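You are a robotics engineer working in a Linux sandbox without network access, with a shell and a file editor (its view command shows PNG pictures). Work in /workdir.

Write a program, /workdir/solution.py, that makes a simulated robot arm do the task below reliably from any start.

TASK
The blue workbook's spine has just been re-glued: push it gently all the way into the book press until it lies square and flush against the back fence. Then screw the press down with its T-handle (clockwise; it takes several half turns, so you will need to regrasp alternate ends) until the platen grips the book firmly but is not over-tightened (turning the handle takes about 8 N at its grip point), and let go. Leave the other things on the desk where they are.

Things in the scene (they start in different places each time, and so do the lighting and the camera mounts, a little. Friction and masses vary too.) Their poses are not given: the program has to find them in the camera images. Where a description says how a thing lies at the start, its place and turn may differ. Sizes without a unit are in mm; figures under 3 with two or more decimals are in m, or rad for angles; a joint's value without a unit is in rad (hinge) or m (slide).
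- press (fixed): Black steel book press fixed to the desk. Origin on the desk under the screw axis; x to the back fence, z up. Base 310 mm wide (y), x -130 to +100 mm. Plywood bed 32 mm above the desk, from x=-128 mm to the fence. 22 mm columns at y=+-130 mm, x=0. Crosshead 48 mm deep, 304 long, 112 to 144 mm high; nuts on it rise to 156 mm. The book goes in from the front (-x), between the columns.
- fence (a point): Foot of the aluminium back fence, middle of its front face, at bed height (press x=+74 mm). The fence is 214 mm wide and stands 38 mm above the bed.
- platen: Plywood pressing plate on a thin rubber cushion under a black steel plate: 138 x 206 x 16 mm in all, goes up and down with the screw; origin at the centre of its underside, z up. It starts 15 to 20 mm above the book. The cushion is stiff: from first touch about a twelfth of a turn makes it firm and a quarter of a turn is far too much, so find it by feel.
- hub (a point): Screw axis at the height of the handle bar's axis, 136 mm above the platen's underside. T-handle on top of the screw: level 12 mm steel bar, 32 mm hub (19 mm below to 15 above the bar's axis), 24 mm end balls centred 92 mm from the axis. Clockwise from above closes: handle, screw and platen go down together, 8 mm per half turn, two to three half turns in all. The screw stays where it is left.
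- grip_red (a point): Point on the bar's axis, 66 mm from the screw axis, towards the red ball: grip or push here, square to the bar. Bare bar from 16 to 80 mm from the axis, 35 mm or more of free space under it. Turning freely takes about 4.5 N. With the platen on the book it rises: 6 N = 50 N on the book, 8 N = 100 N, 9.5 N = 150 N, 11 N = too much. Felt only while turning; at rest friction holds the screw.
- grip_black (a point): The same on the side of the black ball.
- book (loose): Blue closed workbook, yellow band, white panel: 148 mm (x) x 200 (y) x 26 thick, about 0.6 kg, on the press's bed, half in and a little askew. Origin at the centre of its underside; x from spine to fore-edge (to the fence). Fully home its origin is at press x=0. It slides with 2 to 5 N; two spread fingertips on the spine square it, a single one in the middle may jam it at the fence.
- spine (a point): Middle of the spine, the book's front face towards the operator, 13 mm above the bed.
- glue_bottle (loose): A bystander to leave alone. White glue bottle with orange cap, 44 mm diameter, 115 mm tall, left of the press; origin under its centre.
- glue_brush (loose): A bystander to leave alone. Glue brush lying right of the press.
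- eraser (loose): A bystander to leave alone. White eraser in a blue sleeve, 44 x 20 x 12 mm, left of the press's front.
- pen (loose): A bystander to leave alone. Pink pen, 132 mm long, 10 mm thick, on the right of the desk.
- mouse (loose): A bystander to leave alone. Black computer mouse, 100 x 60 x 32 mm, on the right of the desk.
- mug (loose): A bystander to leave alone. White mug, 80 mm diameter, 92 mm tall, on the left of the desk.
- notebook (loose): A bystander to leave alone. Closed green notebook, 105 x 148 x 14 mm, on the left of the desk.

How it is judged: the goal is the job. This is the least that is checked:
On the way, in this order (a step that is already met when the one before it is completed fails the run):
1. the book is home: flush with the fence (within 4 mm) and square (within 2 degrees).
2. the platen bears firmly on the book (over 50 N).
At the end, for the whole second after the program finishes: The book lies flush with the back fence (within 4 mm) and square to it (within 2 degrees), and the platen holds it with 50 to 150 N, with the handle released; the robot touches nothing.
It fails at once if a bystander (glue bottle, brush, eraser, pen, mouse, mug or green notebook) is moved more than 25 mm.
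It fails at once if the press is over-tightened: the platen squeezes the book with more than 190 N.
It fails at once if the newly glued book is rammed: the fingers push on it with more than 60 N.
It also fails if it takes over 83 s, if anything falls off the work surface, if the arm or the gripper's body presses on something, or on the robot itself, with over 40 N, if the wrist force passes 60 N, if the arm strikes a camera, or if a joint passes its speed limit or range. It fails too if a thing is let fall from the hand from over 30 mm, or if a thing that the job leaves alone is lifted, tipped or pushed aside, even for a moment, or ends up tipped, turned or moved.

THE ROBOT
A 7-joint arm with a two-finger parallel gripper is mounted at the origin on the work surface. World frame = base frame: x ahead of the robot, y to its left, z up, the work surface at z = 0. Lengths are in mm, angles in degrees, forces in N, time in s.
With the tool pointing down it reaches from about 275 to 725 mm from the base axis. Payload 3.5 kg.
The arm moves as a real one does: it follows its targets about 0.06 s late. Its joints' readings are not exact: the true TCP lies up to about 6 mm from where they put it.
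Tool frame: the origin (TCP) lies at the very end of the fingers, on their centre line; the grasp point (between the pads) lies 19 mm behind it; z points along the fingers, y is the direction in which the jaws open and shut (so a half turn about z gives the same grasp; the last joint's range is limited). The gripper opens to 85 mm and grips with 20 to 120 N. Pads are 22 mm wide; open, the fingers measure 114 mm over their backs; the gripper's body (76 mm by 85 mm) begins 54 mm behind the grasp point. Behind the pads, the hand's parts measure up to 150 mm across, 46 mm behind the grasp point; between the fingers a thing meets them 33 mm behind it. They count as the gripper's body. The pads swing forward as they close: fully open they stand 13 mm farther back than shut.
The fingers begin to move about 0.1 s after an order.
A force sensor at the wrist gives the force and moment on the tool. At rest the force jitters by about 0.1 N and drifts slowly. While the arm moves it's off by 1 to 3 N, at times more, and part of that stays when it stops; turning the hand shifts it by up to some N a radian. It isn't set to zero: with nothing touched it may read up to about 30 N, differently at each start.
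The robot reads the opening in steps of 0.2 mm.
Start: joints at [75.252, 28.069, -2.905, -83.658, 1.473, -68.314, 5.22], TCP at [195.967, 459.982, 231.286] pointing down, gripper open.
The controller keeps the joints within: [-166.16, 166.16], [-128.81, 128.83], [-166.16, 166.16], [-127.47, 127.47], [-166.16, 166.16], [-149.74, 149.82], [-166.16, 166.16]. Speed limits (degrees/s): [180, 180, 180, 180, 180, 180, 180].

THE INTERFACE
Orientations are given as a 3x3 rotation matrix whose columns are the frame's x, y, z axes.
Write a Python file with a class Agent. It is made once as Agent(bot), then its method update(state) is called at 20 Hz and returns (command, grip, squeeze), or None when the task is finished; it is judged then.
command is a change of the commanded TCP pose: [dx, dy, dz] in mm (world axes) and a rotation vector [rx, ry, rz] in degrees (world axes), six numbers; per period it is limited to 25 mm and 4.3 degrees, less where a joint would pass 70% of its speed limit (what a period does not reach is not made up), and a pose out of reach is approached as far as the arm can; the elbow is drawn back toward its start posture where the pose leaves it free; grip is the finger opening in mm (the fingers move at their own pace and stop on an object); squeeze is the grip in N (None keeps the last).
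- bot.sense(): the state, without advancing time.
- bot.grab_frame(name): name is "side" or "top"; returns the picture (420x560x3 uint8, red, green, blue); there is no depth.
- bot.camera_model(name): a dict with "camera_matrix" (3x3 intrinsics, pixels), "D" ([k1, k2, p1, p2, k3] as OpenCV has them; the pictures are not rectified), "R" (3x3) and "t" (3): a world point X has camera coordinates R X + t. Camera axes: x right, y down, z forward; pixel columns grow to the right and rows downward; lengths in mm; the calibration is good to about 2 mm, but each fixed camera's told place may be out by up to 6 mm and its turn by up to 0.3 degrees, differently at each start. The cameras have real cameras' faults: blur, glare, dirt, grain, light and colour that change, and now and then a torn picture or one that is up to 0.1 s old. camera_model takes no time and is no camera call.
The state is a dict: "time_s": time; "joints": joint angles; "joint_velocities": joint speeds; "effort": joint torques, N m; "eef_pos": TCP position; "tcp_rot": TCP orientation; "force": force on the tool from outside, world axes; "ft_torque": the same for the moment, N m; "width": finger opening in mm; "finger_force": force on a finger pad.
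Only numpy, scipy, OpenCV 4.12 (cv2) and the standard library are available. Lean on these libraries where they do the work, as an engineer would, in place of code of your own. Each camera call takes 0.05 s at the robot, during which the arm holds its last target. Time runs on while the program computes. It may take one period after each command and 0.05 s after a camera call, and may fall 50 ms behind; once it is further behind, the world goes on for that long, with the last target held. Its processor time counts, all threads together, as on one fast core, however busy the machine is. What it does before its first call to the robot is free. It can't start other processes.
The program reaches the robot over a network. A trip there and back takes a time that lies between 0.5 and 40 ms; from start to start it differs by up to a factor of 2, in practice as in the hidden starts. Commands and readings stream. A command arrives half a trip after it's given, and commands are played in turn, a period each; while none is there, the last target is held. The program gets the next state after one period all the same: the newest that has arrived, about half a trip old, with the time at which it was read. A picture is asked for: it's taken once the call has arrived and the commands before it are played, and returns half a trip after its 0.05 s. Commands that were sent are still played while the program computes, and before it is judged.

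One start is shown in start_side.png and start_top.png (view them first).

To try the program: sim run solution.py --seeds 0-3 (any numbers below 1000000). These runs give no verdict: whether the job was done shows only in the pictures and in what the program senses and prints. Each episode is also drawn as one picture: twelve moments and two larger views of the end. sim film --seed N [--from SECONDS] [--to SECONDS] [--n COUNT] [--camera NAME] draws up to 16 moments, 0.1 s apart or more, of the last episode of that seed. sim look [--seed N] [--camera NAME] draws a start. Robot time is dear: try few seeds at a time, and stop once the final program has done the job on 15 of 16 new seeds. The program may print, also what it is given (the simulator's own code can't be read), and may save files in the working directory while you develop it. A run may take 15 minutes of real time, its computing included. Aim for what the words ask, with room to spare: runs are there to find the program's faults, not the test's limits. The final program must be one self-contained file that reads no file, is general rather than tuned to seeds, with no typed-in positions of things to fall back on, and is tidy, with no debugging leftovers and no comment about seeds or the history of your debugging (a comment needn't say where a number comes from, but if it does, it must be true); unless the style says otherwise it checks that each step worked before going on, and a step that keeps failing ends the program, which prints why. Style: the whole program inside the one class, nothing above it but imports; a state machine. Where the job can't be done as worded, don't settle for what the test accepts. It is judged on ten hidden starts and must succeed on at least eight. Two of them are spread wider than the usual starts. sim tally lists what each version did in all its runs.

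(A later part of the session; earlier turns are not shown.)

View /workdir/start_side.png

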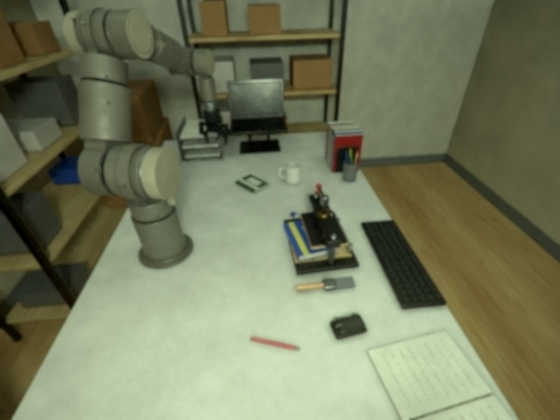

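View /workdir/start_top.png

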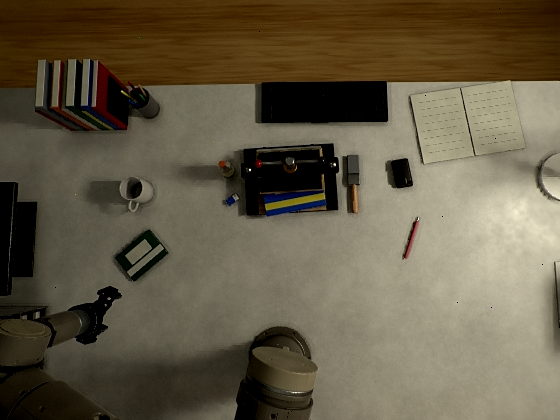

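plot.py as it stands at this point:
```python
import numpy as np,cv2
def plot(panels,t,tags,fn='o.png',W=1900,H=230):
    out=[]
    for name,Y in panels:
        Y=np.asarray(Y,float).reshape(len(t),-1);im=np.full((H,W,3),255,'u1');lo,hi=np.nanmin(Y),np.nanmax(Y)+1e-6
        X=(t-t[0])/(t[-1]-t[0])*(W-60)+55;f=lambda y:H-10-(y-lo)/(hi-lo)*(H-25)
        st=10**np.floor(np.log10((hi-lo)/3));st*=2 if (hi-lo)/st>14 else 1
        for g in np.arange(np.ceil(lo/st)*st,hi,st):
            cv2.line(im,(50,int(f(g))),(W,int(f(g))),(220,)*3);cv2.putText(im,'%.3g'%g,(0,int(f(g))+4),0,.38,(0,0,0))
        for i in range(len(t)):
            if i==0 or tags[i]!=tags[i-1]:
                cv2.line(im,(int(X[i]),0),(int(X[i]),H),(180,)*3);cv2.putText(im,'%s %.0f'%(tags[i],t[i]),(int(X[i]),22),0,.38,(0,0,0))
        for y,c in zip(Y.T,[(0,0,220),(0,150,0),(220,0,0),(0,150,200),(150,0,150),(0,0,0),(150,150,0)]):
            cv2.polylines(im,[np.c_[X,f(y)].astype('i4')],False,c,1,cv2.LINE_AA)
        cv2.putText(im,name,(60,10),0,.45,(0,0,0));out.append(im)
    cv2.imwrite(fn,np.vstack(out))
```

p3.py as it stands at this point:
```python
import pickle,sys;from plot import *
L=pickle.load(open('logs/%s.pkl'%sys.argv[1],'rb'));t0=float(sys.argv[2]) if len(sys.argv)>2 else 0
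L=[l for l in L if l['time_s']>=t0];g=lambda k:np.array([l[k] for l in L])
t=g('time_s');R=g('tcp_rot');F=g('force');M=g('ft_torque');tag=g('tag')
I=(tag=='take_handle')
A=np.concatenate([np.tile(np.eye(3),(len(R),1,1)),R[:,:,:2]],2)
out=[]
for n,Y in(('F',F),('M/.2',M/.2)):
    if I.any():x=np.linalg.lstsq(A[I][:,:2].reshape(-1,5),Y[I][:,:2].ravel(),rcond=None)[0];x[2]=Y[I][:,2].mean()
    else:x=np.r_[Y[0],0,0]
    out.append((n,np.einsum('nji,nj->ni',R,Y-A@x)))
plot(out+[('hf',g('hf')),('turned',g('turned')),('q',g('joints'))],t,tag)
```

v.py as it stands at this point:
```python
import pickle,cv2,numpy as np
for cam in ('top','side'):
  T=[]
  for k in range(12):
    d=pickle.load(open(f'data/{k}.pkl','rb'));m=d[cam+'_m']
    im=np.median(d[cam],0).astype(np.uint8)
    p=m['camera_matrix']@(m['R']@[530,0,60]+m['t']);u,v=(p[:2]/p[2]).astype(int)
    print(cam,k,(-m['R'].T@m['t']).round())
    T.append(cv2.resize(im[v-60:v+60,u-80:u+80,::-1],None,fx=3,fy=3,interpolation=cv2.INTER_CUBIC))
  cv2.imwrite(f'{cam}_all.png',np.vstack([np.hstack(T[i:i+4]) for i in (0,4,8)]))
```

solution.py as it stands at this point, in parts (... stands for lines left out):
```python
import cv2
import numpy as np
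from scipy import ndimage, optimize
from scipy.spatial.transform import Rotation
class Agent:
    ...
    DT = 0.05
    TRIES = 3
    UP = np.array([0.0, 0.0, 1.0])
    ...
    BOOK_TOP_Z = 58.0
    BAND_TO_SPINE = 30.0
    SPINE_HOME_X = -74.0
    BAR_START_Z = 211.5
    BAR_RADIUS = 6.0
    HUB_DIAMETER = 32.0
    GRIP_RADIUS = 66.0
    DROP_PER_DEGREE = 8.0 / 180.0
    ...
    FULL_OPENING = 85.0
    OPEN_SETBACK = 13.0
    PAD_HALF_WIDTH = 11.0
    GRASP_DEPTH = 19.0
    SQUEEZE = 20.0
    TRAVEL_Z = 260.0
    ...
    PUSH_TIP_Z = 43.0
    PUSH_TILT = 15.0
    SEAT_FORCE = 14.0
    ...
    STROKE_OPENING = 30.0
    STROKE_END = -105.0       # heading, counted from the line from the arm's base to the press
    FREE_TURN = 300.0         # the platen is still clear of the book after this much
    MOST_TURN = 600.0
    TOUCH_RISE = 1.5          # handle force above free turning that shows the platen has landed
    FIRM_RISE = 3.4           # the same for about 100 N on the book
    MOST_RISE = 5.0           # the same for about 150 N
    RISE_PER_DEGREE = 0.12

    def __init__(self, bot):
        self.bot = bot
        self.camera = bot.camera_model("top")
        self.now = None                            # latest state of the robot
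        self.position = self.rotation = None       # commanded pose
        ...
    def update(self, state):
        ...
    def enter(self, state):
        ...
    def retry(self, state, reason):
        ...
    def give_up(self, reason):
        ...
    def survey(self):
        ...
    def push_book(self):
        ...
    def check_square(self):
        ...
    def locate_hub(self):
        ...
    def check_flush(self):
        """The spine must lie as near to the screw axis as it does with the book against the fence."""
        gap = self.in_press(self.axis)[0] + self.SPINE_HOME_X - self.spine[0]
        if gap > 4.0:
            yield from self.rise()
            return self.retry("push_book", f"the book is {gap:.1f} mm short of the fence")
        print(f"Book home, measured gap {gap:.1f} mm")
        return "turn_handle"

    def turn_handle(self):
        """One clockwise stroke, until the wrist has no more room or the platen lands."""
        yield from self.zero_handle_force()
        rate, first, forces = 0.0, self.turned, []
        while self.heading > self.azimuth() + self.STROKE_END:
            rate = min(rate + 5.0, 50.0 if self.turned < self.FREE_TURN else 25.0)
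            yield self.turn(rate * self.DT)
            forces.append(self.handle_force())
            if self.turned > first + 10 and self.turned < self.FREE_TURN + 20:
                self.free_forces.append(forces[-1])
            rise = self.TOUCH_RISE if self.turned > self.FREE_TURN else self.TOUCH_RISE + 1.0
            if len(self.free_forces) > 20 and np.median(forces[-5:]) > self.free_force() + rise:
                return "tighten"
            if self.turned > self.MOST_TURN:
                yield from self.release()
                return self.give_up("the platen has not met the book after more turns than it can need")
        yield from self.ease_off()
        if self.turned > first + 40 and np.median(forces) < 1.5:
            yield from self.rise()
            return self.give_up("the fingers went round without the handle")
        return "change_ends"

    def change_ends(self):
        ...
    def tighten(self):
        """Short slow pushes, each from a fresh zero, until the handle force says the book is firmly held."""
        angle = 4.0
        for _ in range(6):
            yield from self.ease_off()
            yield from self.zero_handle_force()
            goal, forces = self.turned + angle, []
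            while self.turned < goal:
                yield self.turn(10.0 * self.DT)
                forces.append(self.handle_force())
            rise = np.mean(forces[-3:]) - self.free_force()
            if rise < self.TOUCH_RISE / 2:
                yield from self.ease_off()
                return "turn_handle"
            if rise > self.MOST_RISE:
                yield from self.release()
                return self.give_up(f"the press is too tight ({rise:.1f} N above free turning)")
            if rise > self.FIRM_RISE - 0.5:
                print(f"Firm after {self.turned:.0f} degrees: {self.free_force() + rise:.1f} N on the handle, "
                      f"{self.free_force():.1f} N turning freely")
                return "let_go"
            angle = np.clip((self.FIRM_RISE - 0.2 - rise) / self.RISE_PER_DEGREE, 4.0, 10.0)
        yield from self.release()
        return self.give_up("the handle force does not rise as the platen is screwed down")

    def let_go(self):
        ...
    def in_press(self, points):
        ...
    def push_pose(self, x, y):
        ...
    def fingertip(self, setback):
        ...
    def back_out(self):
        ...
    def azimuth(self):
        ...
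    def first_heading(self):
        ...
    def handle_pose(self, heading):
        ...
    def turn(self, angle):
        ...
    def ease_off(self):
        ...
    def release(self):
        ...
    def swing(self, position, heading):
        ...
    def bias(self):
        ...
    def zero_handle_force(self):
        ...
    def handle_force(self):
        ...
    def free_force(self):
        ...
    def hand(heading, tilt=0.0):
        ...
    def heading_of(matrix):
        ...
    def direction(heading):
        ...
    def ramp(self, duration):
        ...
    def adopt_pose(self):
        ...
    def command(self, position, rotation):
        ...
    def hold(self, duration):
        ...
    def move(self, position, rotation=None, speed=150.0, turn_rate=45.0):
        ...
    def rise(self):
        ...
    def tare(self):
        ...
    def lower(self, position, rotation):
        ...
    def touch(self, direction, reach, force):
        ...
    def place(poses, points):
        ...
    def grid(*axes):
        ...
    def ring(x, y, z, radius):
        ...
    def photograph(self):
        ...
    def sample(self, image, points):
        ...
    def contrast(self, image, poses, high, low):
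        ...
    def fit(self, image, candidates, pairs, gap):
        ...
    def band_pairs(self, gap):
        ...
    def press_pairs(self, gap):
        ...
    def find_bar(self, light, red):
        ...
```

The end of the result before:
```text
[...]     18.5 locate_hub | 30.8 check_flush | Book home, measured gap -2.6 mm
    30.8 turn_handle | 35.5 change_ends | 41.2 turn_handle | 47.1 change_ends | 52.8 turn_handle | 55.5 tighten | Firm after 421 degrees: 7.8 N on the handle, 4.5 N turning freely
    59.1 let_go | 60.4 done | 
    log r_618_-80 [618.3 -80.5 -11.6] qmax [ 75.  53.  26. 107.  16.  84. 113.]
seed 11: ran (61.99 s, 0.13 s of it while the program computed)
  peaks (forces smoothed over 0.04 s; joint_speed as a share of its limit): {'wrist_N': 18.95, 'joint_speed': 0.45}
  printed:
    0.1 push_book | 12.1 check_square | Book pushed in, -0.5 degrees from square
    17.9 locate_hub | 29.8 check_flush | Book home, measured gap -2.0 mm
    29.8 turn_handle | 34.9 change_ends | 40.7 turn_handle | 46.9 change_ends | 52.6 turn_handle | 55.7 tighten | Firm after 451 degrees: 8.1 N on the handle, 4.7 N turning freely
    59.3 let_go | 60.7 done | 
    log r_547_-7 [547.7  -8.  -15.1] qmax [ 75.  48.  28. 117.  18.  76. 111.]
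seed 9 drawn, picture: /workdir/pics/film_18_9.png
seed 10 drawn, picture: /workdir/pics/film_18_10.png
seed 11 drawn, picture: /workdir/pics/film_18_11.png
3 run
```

```bash
cd /workdir; cat > p5.py <<'E'
import pickle,sys;from plot import *
ims=[]
for n in sys.argv[1:]:
    L=pickle.load(open('logs/%s.pkl'%n,'rb'));g=lambda k:np.array([l[k] for l in L])
    T=g('turned');hf=g('hf');tag=g('tag');im=np.full((220,950,3),255,'u1')
    X=lambda a:int(a*1.8+25);Y=lambda f:int(215-f*21)
    for f in range(0,11):cv2.line(im,(20,Y(f)),(950,Y(f)),(220,)*3);cv2.putText(im,str(f),(0,Y(f)+4),0,.4,(0,0,0))
    for a in range(0,520,30):cv2.line(im,(X(a),0),(X(a),220),(220,)*3);cv2.putText(im,str(a),(X(a),215),0,.35,(0,0,0))
    for i in range(3,len(T)):
        if T[i]>T[i-1]:cv2.circle(im,(X(T[i-2]),Y(hf[i])),2,(0,0,255) if tag[i]=='tighten' else (200,0,0),-1)
    cv2.putText(im,n,(40,15),0,.5,(0,0,0));ims.append(im)
if len(ims)%2:ims.append(ims[0]*0)
cv2.imwrite('o2.png',np.vstack([np.hstack(ims[i:i+2]) for i in range(0,len(ims),2)]))
E
python p5.py r_529_-163 r_618_-80 r_547_-7; python p3.py r_529_-163
```

View /workdir/o2.png

View /workdir/o.png

View /workdir/pics/film_18_9.png

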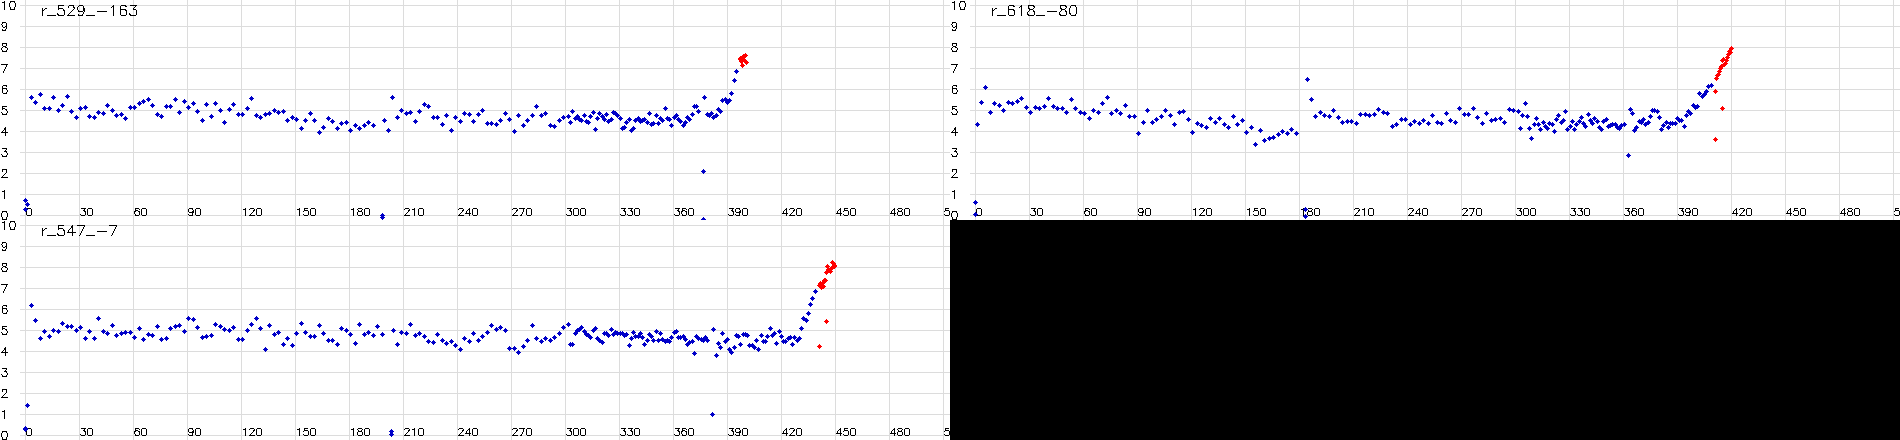

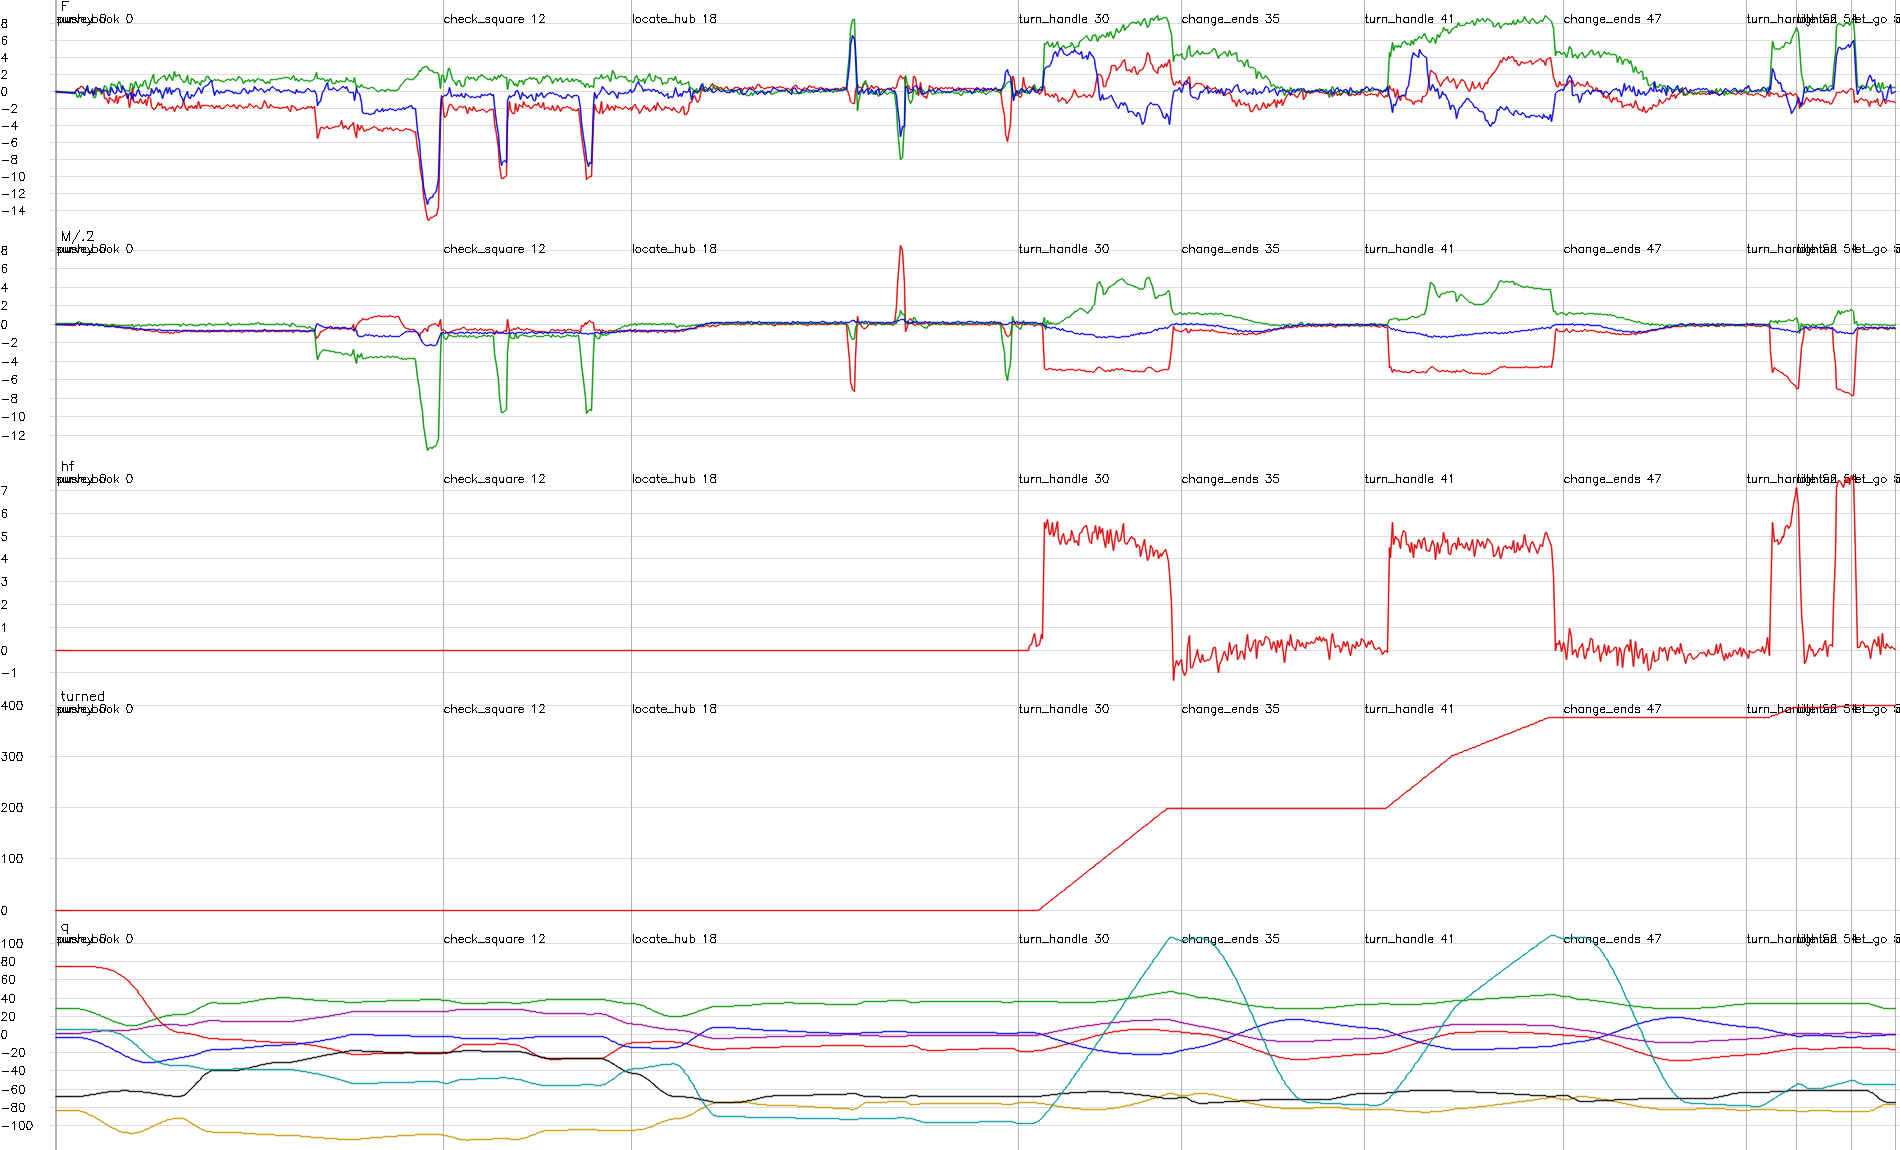

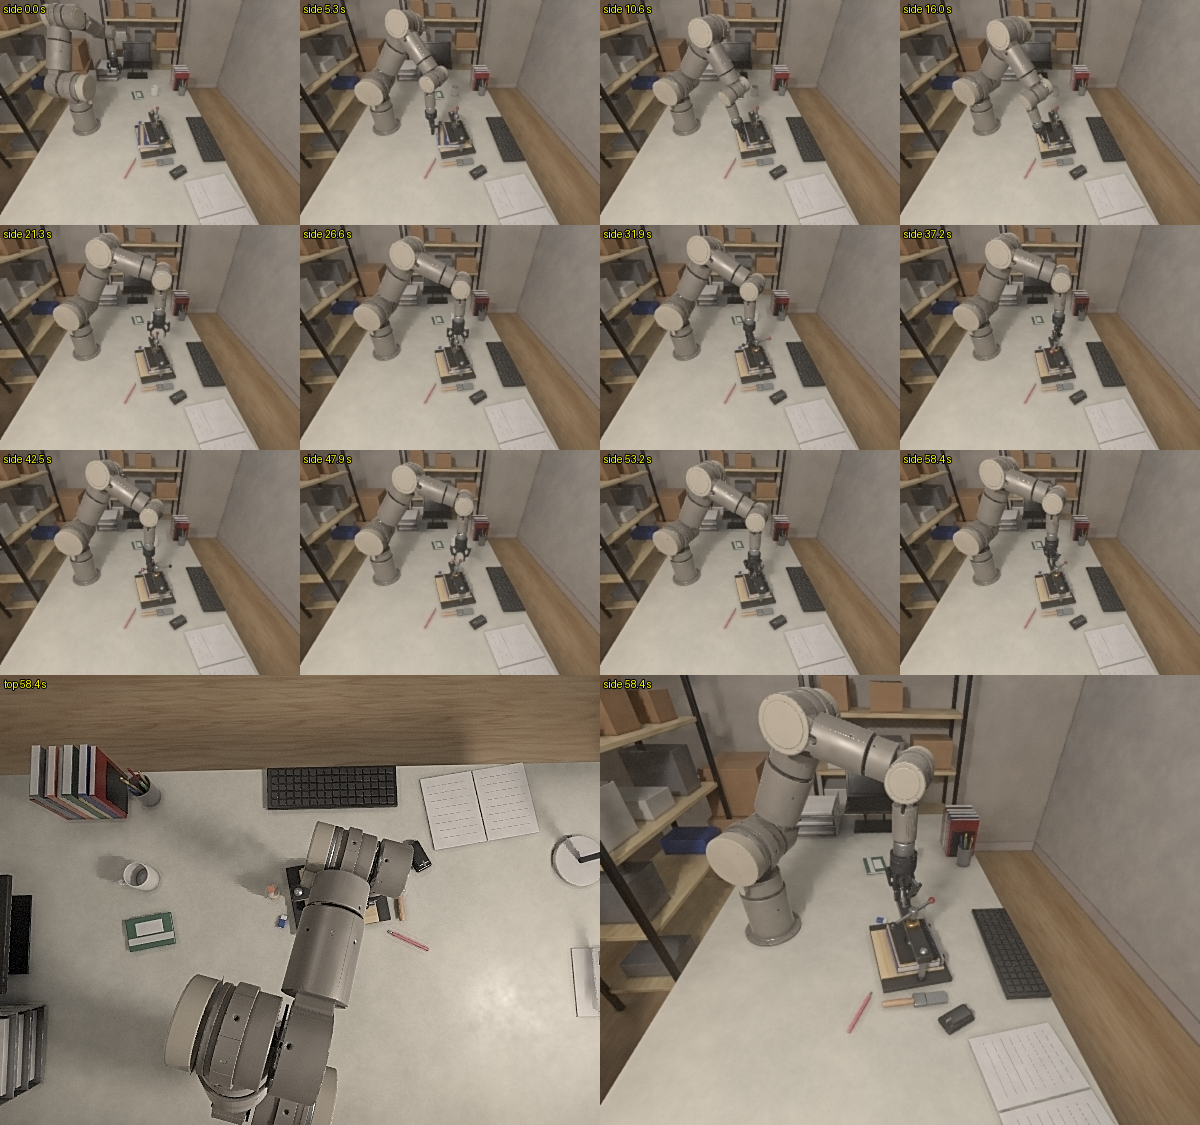

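```bash
cd /workdir; python - <<'E'
s=open('solution.py').read()
s=s.replace("RISE_PER_DEGREE = 0.12","RISE_PER_DEGREE = 0.15")
s=s.replace('''        yield from self.ease_off()
        if self.turned > first + 40 and''','''        if forces and self.turned > self.FREE_TURN:
            if np.median(forces[-3:]) > self.free_force() + self.TOUCH_RISE / 2:
                return "tighten"
        yield from self.ease_off()
        if self.turned > first + 40 and''')
s=s.replace("if self.turned > first + 10 and self.turned < self.FREE_TURN + 20:","if first + 10 < self.turned < self.FREE_TURN + 20:")
s=s.replace("if gap > 4.0:","if gap > 2.5:")
open('solution.py','w').write(s)
E
sim run solution.py --seeds 100-105
```

```text
seed 100: ran (59.54 s, 0.18 s of it while the program computed)
  peaks (forces smoothed over 0.04 s; joint_speed as a share of its limit): {'wrist_N': 19.69, 'joint_speed': 0.45}
  printed:
    Book pushed in, -0.5 degrees from square
    Book home, measured gap -1.6 mm
    Firm after 387 degrees: 8.3 N on the handle, 4.9 N turning freely
seed 101: ran (62.19 s, 0.13 s of it while the program computed)
  peaks (forces smoothed over 0.04 s; joint_speed as a share of its limit): {'wrist_N': 20.59, 'joint_speed': 0.45}
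  printed:
    Book pushed in, 0.3 degrees from square
    Book home, measured gap -2.3 mm
    Firm after 438 degrees: 8.0 N on the handle, 4.8 N turning freely
seed 102: ran (60.09 s, 0.14 s of it while the program computed)
  peaks (forces smoothed over 0.04 s; joint_speed as a share of its limit): {'wrist_N': 19.41, 'joint_speed': 0.45}
  printed:
    Book pushed in, -0.4 degrees from square
    Book home, measured gap -2.6 mm
    Firm after 408 degrees: 7.8 N on the handle, 4.9 N turning freely
seed 103: ran (59.3 s, 0.19 s of it while the program computed)
  peaks (forces smoothed over 0.04 s; joint_speed as a share of its limit): {'wrist_N': 17.94, 'joint_speed': 0.45}
  printed:
    Book pushed in, 0.3 degrees from square
    Book home, measured gap -2.0 mm
    Firm after 393 degrees: 8.1 N on the handle, 4.8 N turning freely
seed 104: ran (61.38 s, 0.12 s of it while the program computed)
  peaks (forces smoothed over 0.04 s; joint_speed as a share of its limit): {'wrist_N': 19.92, 'joint_speed': 0.45}
  printed:
    Book pushed in, -0.4 degrees from square
    Book home, measured gap -2.3 mm
    Firm after 433 degrees: 8.1 N on the handle, 4.5 N turning freely
seed 105: ran (59.33 s, 0.13 s of it while the program computed)
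  peaks (forces smoothed over 0.04 s; joint_speed as a share of its limit): {'wrist_N': 18.85, 'joint_speed': 0.45}
  printed:
    Book pushed in, -0.7 degrees from square
    Book home, measured gap -2.4 mm
    Firm after 427 degrees: 7.7 N on the handle, 4.7 N turning freely
seed 100 drawn, picture: /workdir/pics/film_24_100.png
seed 101 drawn, picture: /workdir/pics/film_24_101.png
seed 102 drawn, picture: /workdir/pics/film_24_102.png
seed 103 drawn, picture: /workdir/pics/film_24_103.png
seed 104 drawn, picture: /workdir/pics/film_24_104.png
seed 105 drawn, picture: /workdir/pics/film_24_105.png
6 run
```

```bash
cd /workdir; cat > st.py <<'E'
import pickle,cv2,numpy as np
from solution import Agent
rng=np.random.default_rng(0)
class B:
    def __init__(s,d,f): s.d=d;s.f=f;s.i=0
    def camera_model(s,n): return s.d['top_m']
    def grab_frame(s,n): s.i+=1;return s.f(s.d['top'][s.i%5].astype('f4')).clip(0,255).astype('u1')
def run(d,f):
    a=Agent(B(d,f))
    for _ in range(8):
        if a.state!='survey':break
        a.now=d['state']
        try: next(a.steps)
        except StopIteration as e: a.state=e.value if e.value!='survey' else 'fail'
    return np.r_[a.press,a.bar,a.push_from if a.push_from is not None else [999,999]]
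E=[];Y,X=np.mgrid[:420,:560]
for k in range(12):
    d=pickle.load(open(f'data/{k}.pkl','rb'));ref=run(d,lambda i:i);m=d['top_m']
    p=m['camera_matrix']@(m['R']@np.r_[ref[:2],60]+m['t']);c=p[:2]/p[2]
    for j in range(12):
        u,v=c+rng.uniform(-45,45,2);w=np.exp(-((X-u)**2+(Y-v)**2)/2/rng.uniform(8,25)**2)[...,None]*rng.uniform(.3,.75)
        col=rng.choice([40,120,255]);g=rng.uniform(.5,1.3)*rng.uniform(.85,1.15,3);s=rng.uniform(.3,1.2)
        e=run(d,lambda i:cv2.GaussianBlur((i*(1-w)+col*w)*g,(0,0),s)+rng.normal(0,5,i.shape))-ref;e[3]=(e[3]+90)%180-90;E.append(e)
E=abs(np.array(E));print(np.percentile(E,[50,95,100],axis=0).round(1))
E
python st.py; sed -n '/---- motion/,$p' solution.py; awk 'length>120' solution.py
```

```text
[[0.2 0.2 0.1 0.  0.2 0.6]
 [0.7 0.7 0.2 1.  0.9 3. ]
 [0.9 1.  0.3 1.  1.6 7.4]]
    # ---- motion ----

    @staticmethod
    def hand(heading, tilt=0.0):
        return Rotation.from_euler("ZYX", [heading, -tilt, 180], degrees=True)

    @staticmethod
    def heading_of(matrix):
        return np.degrees(np.arctan2(matrix[1, 0], matrix[0, 0]))

    @staticmethod
    def direction(heading):
        return np.array([np.cos(np.radians(heading)), np.sin(np.radians(heading)), 0.0])

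    def ramp(self, duration):
        """Shares of the way, one per period, with a soft start and stop."""
        t = np.linspace(0, 1, int(duration / self.DT) + 2)[1:]
        return t * t * (3 - 2 * t)

    def adopt_pose(self):
        """Take the measured pose as the commanded one; only right at rest in free air."""
        self.position = np.array(self.now["eef_pos"], float)
        self.rotation = Rotation.from_matrix(self.now["tcp_rot"])

    def command(self, position, rotation):
        change = np.r_[position - self.position, (rotation * self.rotation.inv()).as_rotvec(degrees=True)]
        self.position, self.rotation = position, rotation
        return change

    def hold(self, duration):
        for _ in range(round(duration / self.DT)):
            yield np.zeros(6)

    def move(self, position, rotation=None, speed=150.0, turn_rate=45.0):
        """Straight move; `speed` and `turn_rate` are peak values."""
        start, attitude = self.position, self.rotation
        turn = np.zeros(3) if rotation is None else (rotation * attitude.inv()).as_rotvec()
        duration = max(np.linalg.norm(position - start) / speed, np.degrees(np.linalg.norm(turn)) / turn_rate)
        for share in self.ramp(1.5 * max(duration, 0.15)):
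            yield self.command(start + share * (position - start), Rotation.from_rotvec(share * turn) * attitude)

    def rise(self):
        yield from self.move(np.r_[self.position[:2], self.TRAVEL_Z], speed=200)

    def tare(self):
        """Mean force reading at rest."""
        yield from self.hold(0.15)
        readings = []
        for _ in range(3):
            yield np.zeros(6)
            readings.append(self.now["force"])
        return np.mean(readings, axis=0)

    def lower(self, position, rotation):
        """Settle above a pose and go down to it; on meeting something, go back up and return False."""
        zero = yield from self.tare()
        self.adopt_pose()
        start = np.r_[position[:2], self.position[2]]
        yield from self.move(start, rotation)
        for share in self.ramp(1.5 * np.linalg.norm(position - start) / 60.0):
            if np.linalg.norm(self.now["force"] - zero) > 8.0:
                yield from self.move(start)
                return False
            yield self.command(start + share * (position - start), rotation)
        return True

    def touch(self, direction, reach, force):
        """Creep along `direction` until it is resisted by `force`; False if it never is within `reach`."""
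        zero = yield from self.tare()
        step = 12.0 * self.DT
        for _ in range(int(reach / step)):
            yield self.command(self.position + step * direction, self.rotation)
            if (zero - self.now["force"]) @ direction > force:
                yield from self.hold(0.1)
                return True
        return False

    # ---- vision ----

    @staticmethod
    def place(poses, points):
        """World positions of body points for one or many planar poses (x, y, yaw)."""
        poses = np.asarray(poses, float)[..., None, :]
        c, s = np.cos(np.radians(poses[..., 2])), np.sin(np.radians(poses[..., 2]))
        x, y, z = np.asarray(points, float).T
        return np.stack([poses[..., 0] + c * x - s * y, poses[..., 1] + s * x + c * y, z + 0 * c], -1)

    @staticmethod
    def grid(*axes):
        return np.stack(np.meshgrid(*axes, indexing="ij"), -1).reshape(-1, len(axes)).astype(float)

    @staticmethod
    def ring(x, y, z, radius):
        a = np.arange(8) * np.pi / 4
        return np.c_[x + radius * np.cos(a), y + radius * np.sin(a), np.full(8, z)]

    def photograph(self):
        """Brightness, yellowness and redness of the median of a few undistorted top pictures."""
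        picture = np.median([self.bot.grab_frame("top") for _ in range(5)], axis=0).astype(np.float32)
        picture = cv2.undistort(picture, self.camera["camera_matrix"], self.camera["D"])
        r, g, b = cv2.split(cv2.GaussianBlur(picture, (0, 0), 0.6))
        level = (r + g + b) / 3 + 15
        return np.log(level), ((r + g) / 2 - b) / level, (r - np.maximum(g, b)) / level

    def sample(self, image, points):
        pixels = (points @ self.camera["R"].T + self.camera["t"]) @ self.camera["camera_matrix"].T
        rows, columns = pixels[..., 1] / pixels[..., 2], pixels[..., 0] / pixels[..., 2]
        return ndimage.map_coordinates(image, [rows, columns], order=1, mode="nearest")

    def contrast(self, image, poses, high, low):
        """How well pairs of body points fall on a high and a low value, from -1 to 1."""
        step = self.sample(image, self.place(poses, high)) - self.sample(image, self.place(poses, low))
        return np.tanh(step).mean(-1)

    def fit(self, image, candidates, pairs, gap):
        """Best candidate pose for point pairs `gap` astride the edges, refined with closer pairs."""
        pose = candidates[np.argmax(self.contrast(image, candidates, *pairs(gap)))]
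        for model in (pairs(gap), pairs(3.0)):
            found = optimize.minimize(
                lambda p: -self.contrast(image, p, *model), pose, method="Nelder-Mead",
                options={"initial_simplex": pose + np.vstack([np.zeros(3), np.diag([3, 3, 1.5])]),
                         "xatol": 0.05})
            pose = found.x
        return pose, -found.fun

    def band_pairs(self, gap):
        """Points in the book's yellow band, and their partners on the blue or beyond its ends."""
        sides = self.grid([-1, 1], np.linspace(-90, 90, 7), [self.BOOK_TOP_Z])
        ends = self.grid([-5, 5], [-1, 1], [self.BOOK_TOP_Z])
        covers = self.grid([-24, -18], [-1, 1], [self.BOOK_TOP_Z])
        high = [sides * [12 - gap, 1, 1], ends * [1, 100 - gap, 1], covers * [1, 100 + gap, 1]]
        low = [sides * [12 + gap, 1, 1], ends * [1, 100 + gap, 1], covers * [1, 100 - gap, 1]]
        return np.vstack(high), np.vstack(low)

    def press_pairs(self, gap):
        """Points on the desk and on the bright nuts and hub, and their partners on black steel."""
        sides = self.grid([-120, -100, -80, -60, -40, 55, 72, 90], [-155, 155], [15])
        back = self.grid([100], np.linspace(-145, 145, 12), [15])
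        front = self.grid([-130], [-148, -138, 138, 148], [15])
        edge = np.vstack([sides, back, front])
        outward = np.vstack([np.sign(sides) * [0, 1, 0], np.sign(back) * [1, 0, 0], np.sign(front) * [1, 0, 0]])
        high, low = [edge + gap * outward], [edge - gap * outward]
        for y, z, radius in ((-130, 152, 11), (130, 152, 11), (0, self.BAR_START_Z + 12, 15)):
            high.append(self.ring(0, y, z, radius - gap))
            low.append(self.ring(0, y, z, radius + gap))
        return np.vstack(high), np.vstack(low)

    def find_bar(self, light, red):
        """Bearing of the handle's red end: a bright bar with a red ball on it."""
        bearings = np.arange(0.0, 360.0)
        poses = self.grid([self.press[0]], [self.press[1]], bearings)
        z = self.BAR_START_Z
        bar = self.grid(np.r_[-75:-29:9, 30:76:9], [-1, 1], [z])
        ridge = self.contrast(light, poses, bar * [1, 1.5, 1], bar * [1, 10, 1])
        ball = self.contrast(red, poses, self.ring(92, 0, z, 6), self.ring(92, 0, z, 18))
        best = np.argmax(ridge + ball)
        return bearings[best], ridge[best] + ball[best]
```

```bash
cd /workdir; sim run solution.py --seeds 106-115 | grep -v drawn; sim tally; ls pics | tail -30
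```

```text
seed 106: ran (58.84 s, 0.14 s of it while the program computed)
  peaks (forces smoothed over 0.04 s; joint_speed as a share of its limit): {'wrist_N': 18.63, 'joint_speed': 0.45}
  printed:
    Book pushed in, -0.2 degrees from square
    Book home, measured gap -2.6 mm
    Firm after 384 degrees: 7.7 N on the handle, 4.8 N turning freely
seed 107: ran (62.5 s, 0.15 s of it while the program computed)
  peaks (forces smoothed over 0.04 s; joint_speed as a share of its limit): {'wrist_N': 18.13, 'joint_speed': 0.45}
  printed:
    Book pushed in, 0.1 degrees from square
    Book home, measured gap -2.5 mm
    Firm after 422 degrees: 8.0 N on the handle, 4.6 N turning freely
seed 108: ran (62.49 s, 0.14 s of it while the program computed)
  peaks (forces smoothed over 0.04 s; joint_speed as a share of its limit): {'wrist_N': 20.39, 'joint_speed': 0.45}
  printed:
    Book pushed in, -0.4 degrees from square
    Book home, measured gap -2.4 mm
    Firm after 443 degrees: 8.0 N on the handle, 4.8 N turning freely
seed 109: ran (61.3 s, 0.14 s of it while the program computed)
  peaks (forces smoothed over 0.04 s; joint_speed as a share of its limit): {'wrist_N': 20.33, 'joint_speed': 0.45}
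  printed:
    Book pushed in, -0.6 degrees from square
    Book home, measured gap -1.8 mm
    Firm after 414 degrees: 7.9 N on the handle, 4.7 N turning freely
seed 110: ran (61.33 s, 0.17 s of it while the program computed)
  peaks (forces smoothed over 0.04 s; joint_speed as a share of its limit): {'wrist_N': 20.59, 'joint_speed': 0.45}
  printed:
    Book pushed in, -0.6 degrees from square
    Book home, measured gap -2.3 mm
    Firm after 446 degrees: 8.4 N on the handle, 5.2 N turning freely
seed 111: ran (61.69 s, 0.12 s of it while the program computed)
  peaks (forces smoothed over 0.04 s; joint_speed as a share of its limit): {'wrist_N': 19.19, 'joint_speed': 0.45}
  printed:
    Book pushed in, -0.3 degrees from square
    Book home, measured gap -2.6 mm
    Firm after 403 degrees: 8.0 N on the handle, 5.0 N turning freely
seed 112: ran (62.32 s, 0.16 s of it while the program computed)
  peaks (forces smoothed over 0.04 s; joint_speed as a share of its limit): {'wrist_N': 20.06, 'joint_speed': 0.45}
  printed:
    Book pushed in, -0.5 degrees from square
    Book home, measured gap -1.5 mm
    Firm after 457 degrees: 8.0 N on the handle, 4.8 N turning freely
seed 113: ran (60.91 s, 0.16 s of it while the program computed)
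  peaks (forces smoothed over 0.04 s; joint_speed as a share of its limit): {'wrist_N': 19.35, 'joint_speed': 0.45}
  printed:
    Book pushed in, -0.3 degrees from square
    Book home, measured gap -2.6 mm
    Firm after 426 degrees: 7.9 N on the handle, 4.8 N turning freely
seed 114: ran (61.63 s, 0.17 s of it while the program computed)
  peaks (forces smoothed over 0.04 s; joint_speed as a share of its limit): {'wrist_N': 18.83, 'joint_speed': 0.45}
  printed:
    Book pushed in, 0.0 degrees from square
    Book home, measured gap -2.5 mm
    Firm after 413 degrees: 8.1 N on the handle, 4.8 N turning freely
seed 115: ran (70.48 s, 0.17 s of it while the program computed)
  peaks (forces smoothed over 0.04 s; joint_speed as a share of its limit): {'wrist_N': 19.14, 'joint_speed': 0.45}
  printed:
    Book pushed in, 0.1 degrees from square
    Book home, measured gap -2.3 mm
    Firm after 462 degrees: 7.7 N on the handle, 4.7 N turning freely
10 run
version 1, probe.py: 1 runs, on seeds 0; peak wrist force 0 N, highest fall 0 mm, largest shift of a thing to be left alone 0 mm
version 2, probe.py: 11 runs, on seeds 1-11; peak wrist force 0 N, highest fall 0 mm, largest shift of a thing to be left alone 0 mm
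version 3, exp1.py: 1 runs, on seeds 5; peak wrist force 23 N, highest fall 0 mm, largest shift of a thing to be left alone 0 mm
version 4, dev.py: 1 runs, on seeds 3; peak wrist force 25 N, highest fall 0 mm, largest shift of a thing to be left alone 0 mm
version 5, dev.py: 1 runs, on seeds 3; peak wrist force 20 N, highest fall 0 mm, largest shift of a thing to be left alone 0 mm
version 6, dev.py: 3 runs, on seeds 9-11; peak wrist force 20 N, highest fall 0 mm, largest shift of a thing to be left alone 0 mm
version 7, solution.py as it stands: 16 runs, on seeds 100-115; peak wrist force 21 N, highest fall 0 mm, largest shift of a thing to be left alone 0 mm
film_13_5.png
film_14_3.png
film_15_3.png
film_18_10.png
film_18_11.png
film_18_9.png
film_24_100.png
film_24_101.png
film_24_102.png
film_24_103.png
film_24_104.png
film_24_105.png
film_34_106.png
film_34_107.png
film_34_108.png
film_34_109.png
film_34_110.png
film_34_111.png
film_34_112.png
film_34_113.png
film_34_114.png
film_34_115.png
part_0_3.png
```

```bash
cd /workdir; python - <<'E'
import cv2,glob,numpy as np
T=[]
for s in range(100,116):
    im=cv2.imread(glob.glob(f'pics/film_*_{s}.png')[0])[675:,600:][140:350,230:450]
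    im=cv2.resize(im,None,fx=2,fy=2,interpolation=cv2.INTER_CUBIC);im=(255*(im/255)**.75).astype('u1');cv2.putText(im,str(s),(5,20),0,.7,(0,255,255),2);T.append(im)
cv2.imwrite('o.png',np.vstack([np.hstack(T[i:i+4]) for i in range(0,16,4)]))
E
```

View /workdir/o.png

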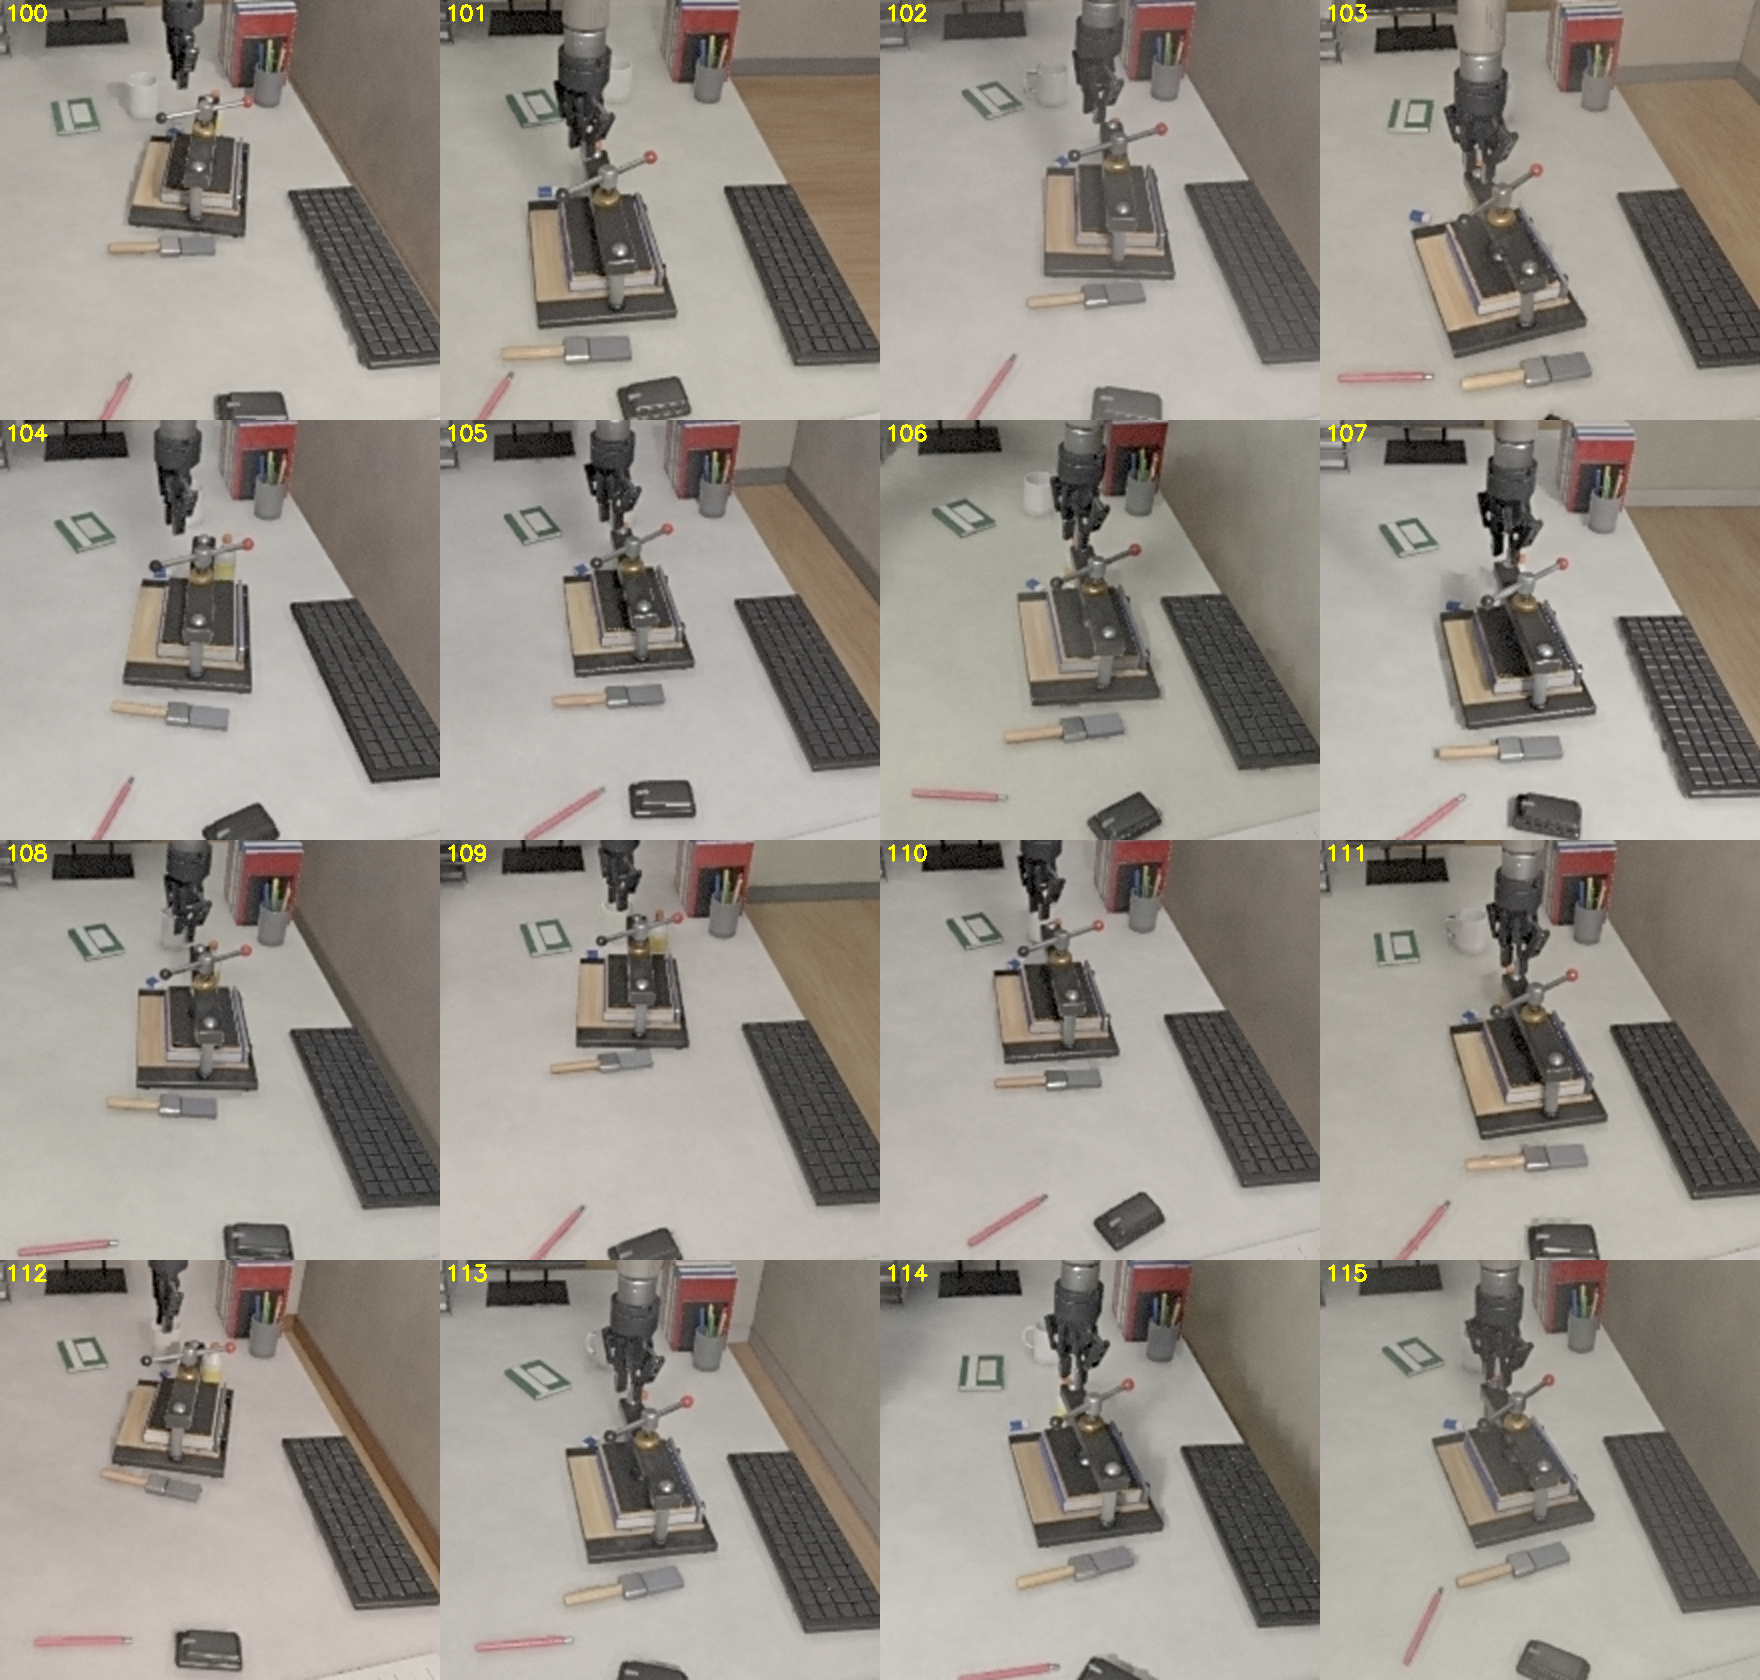

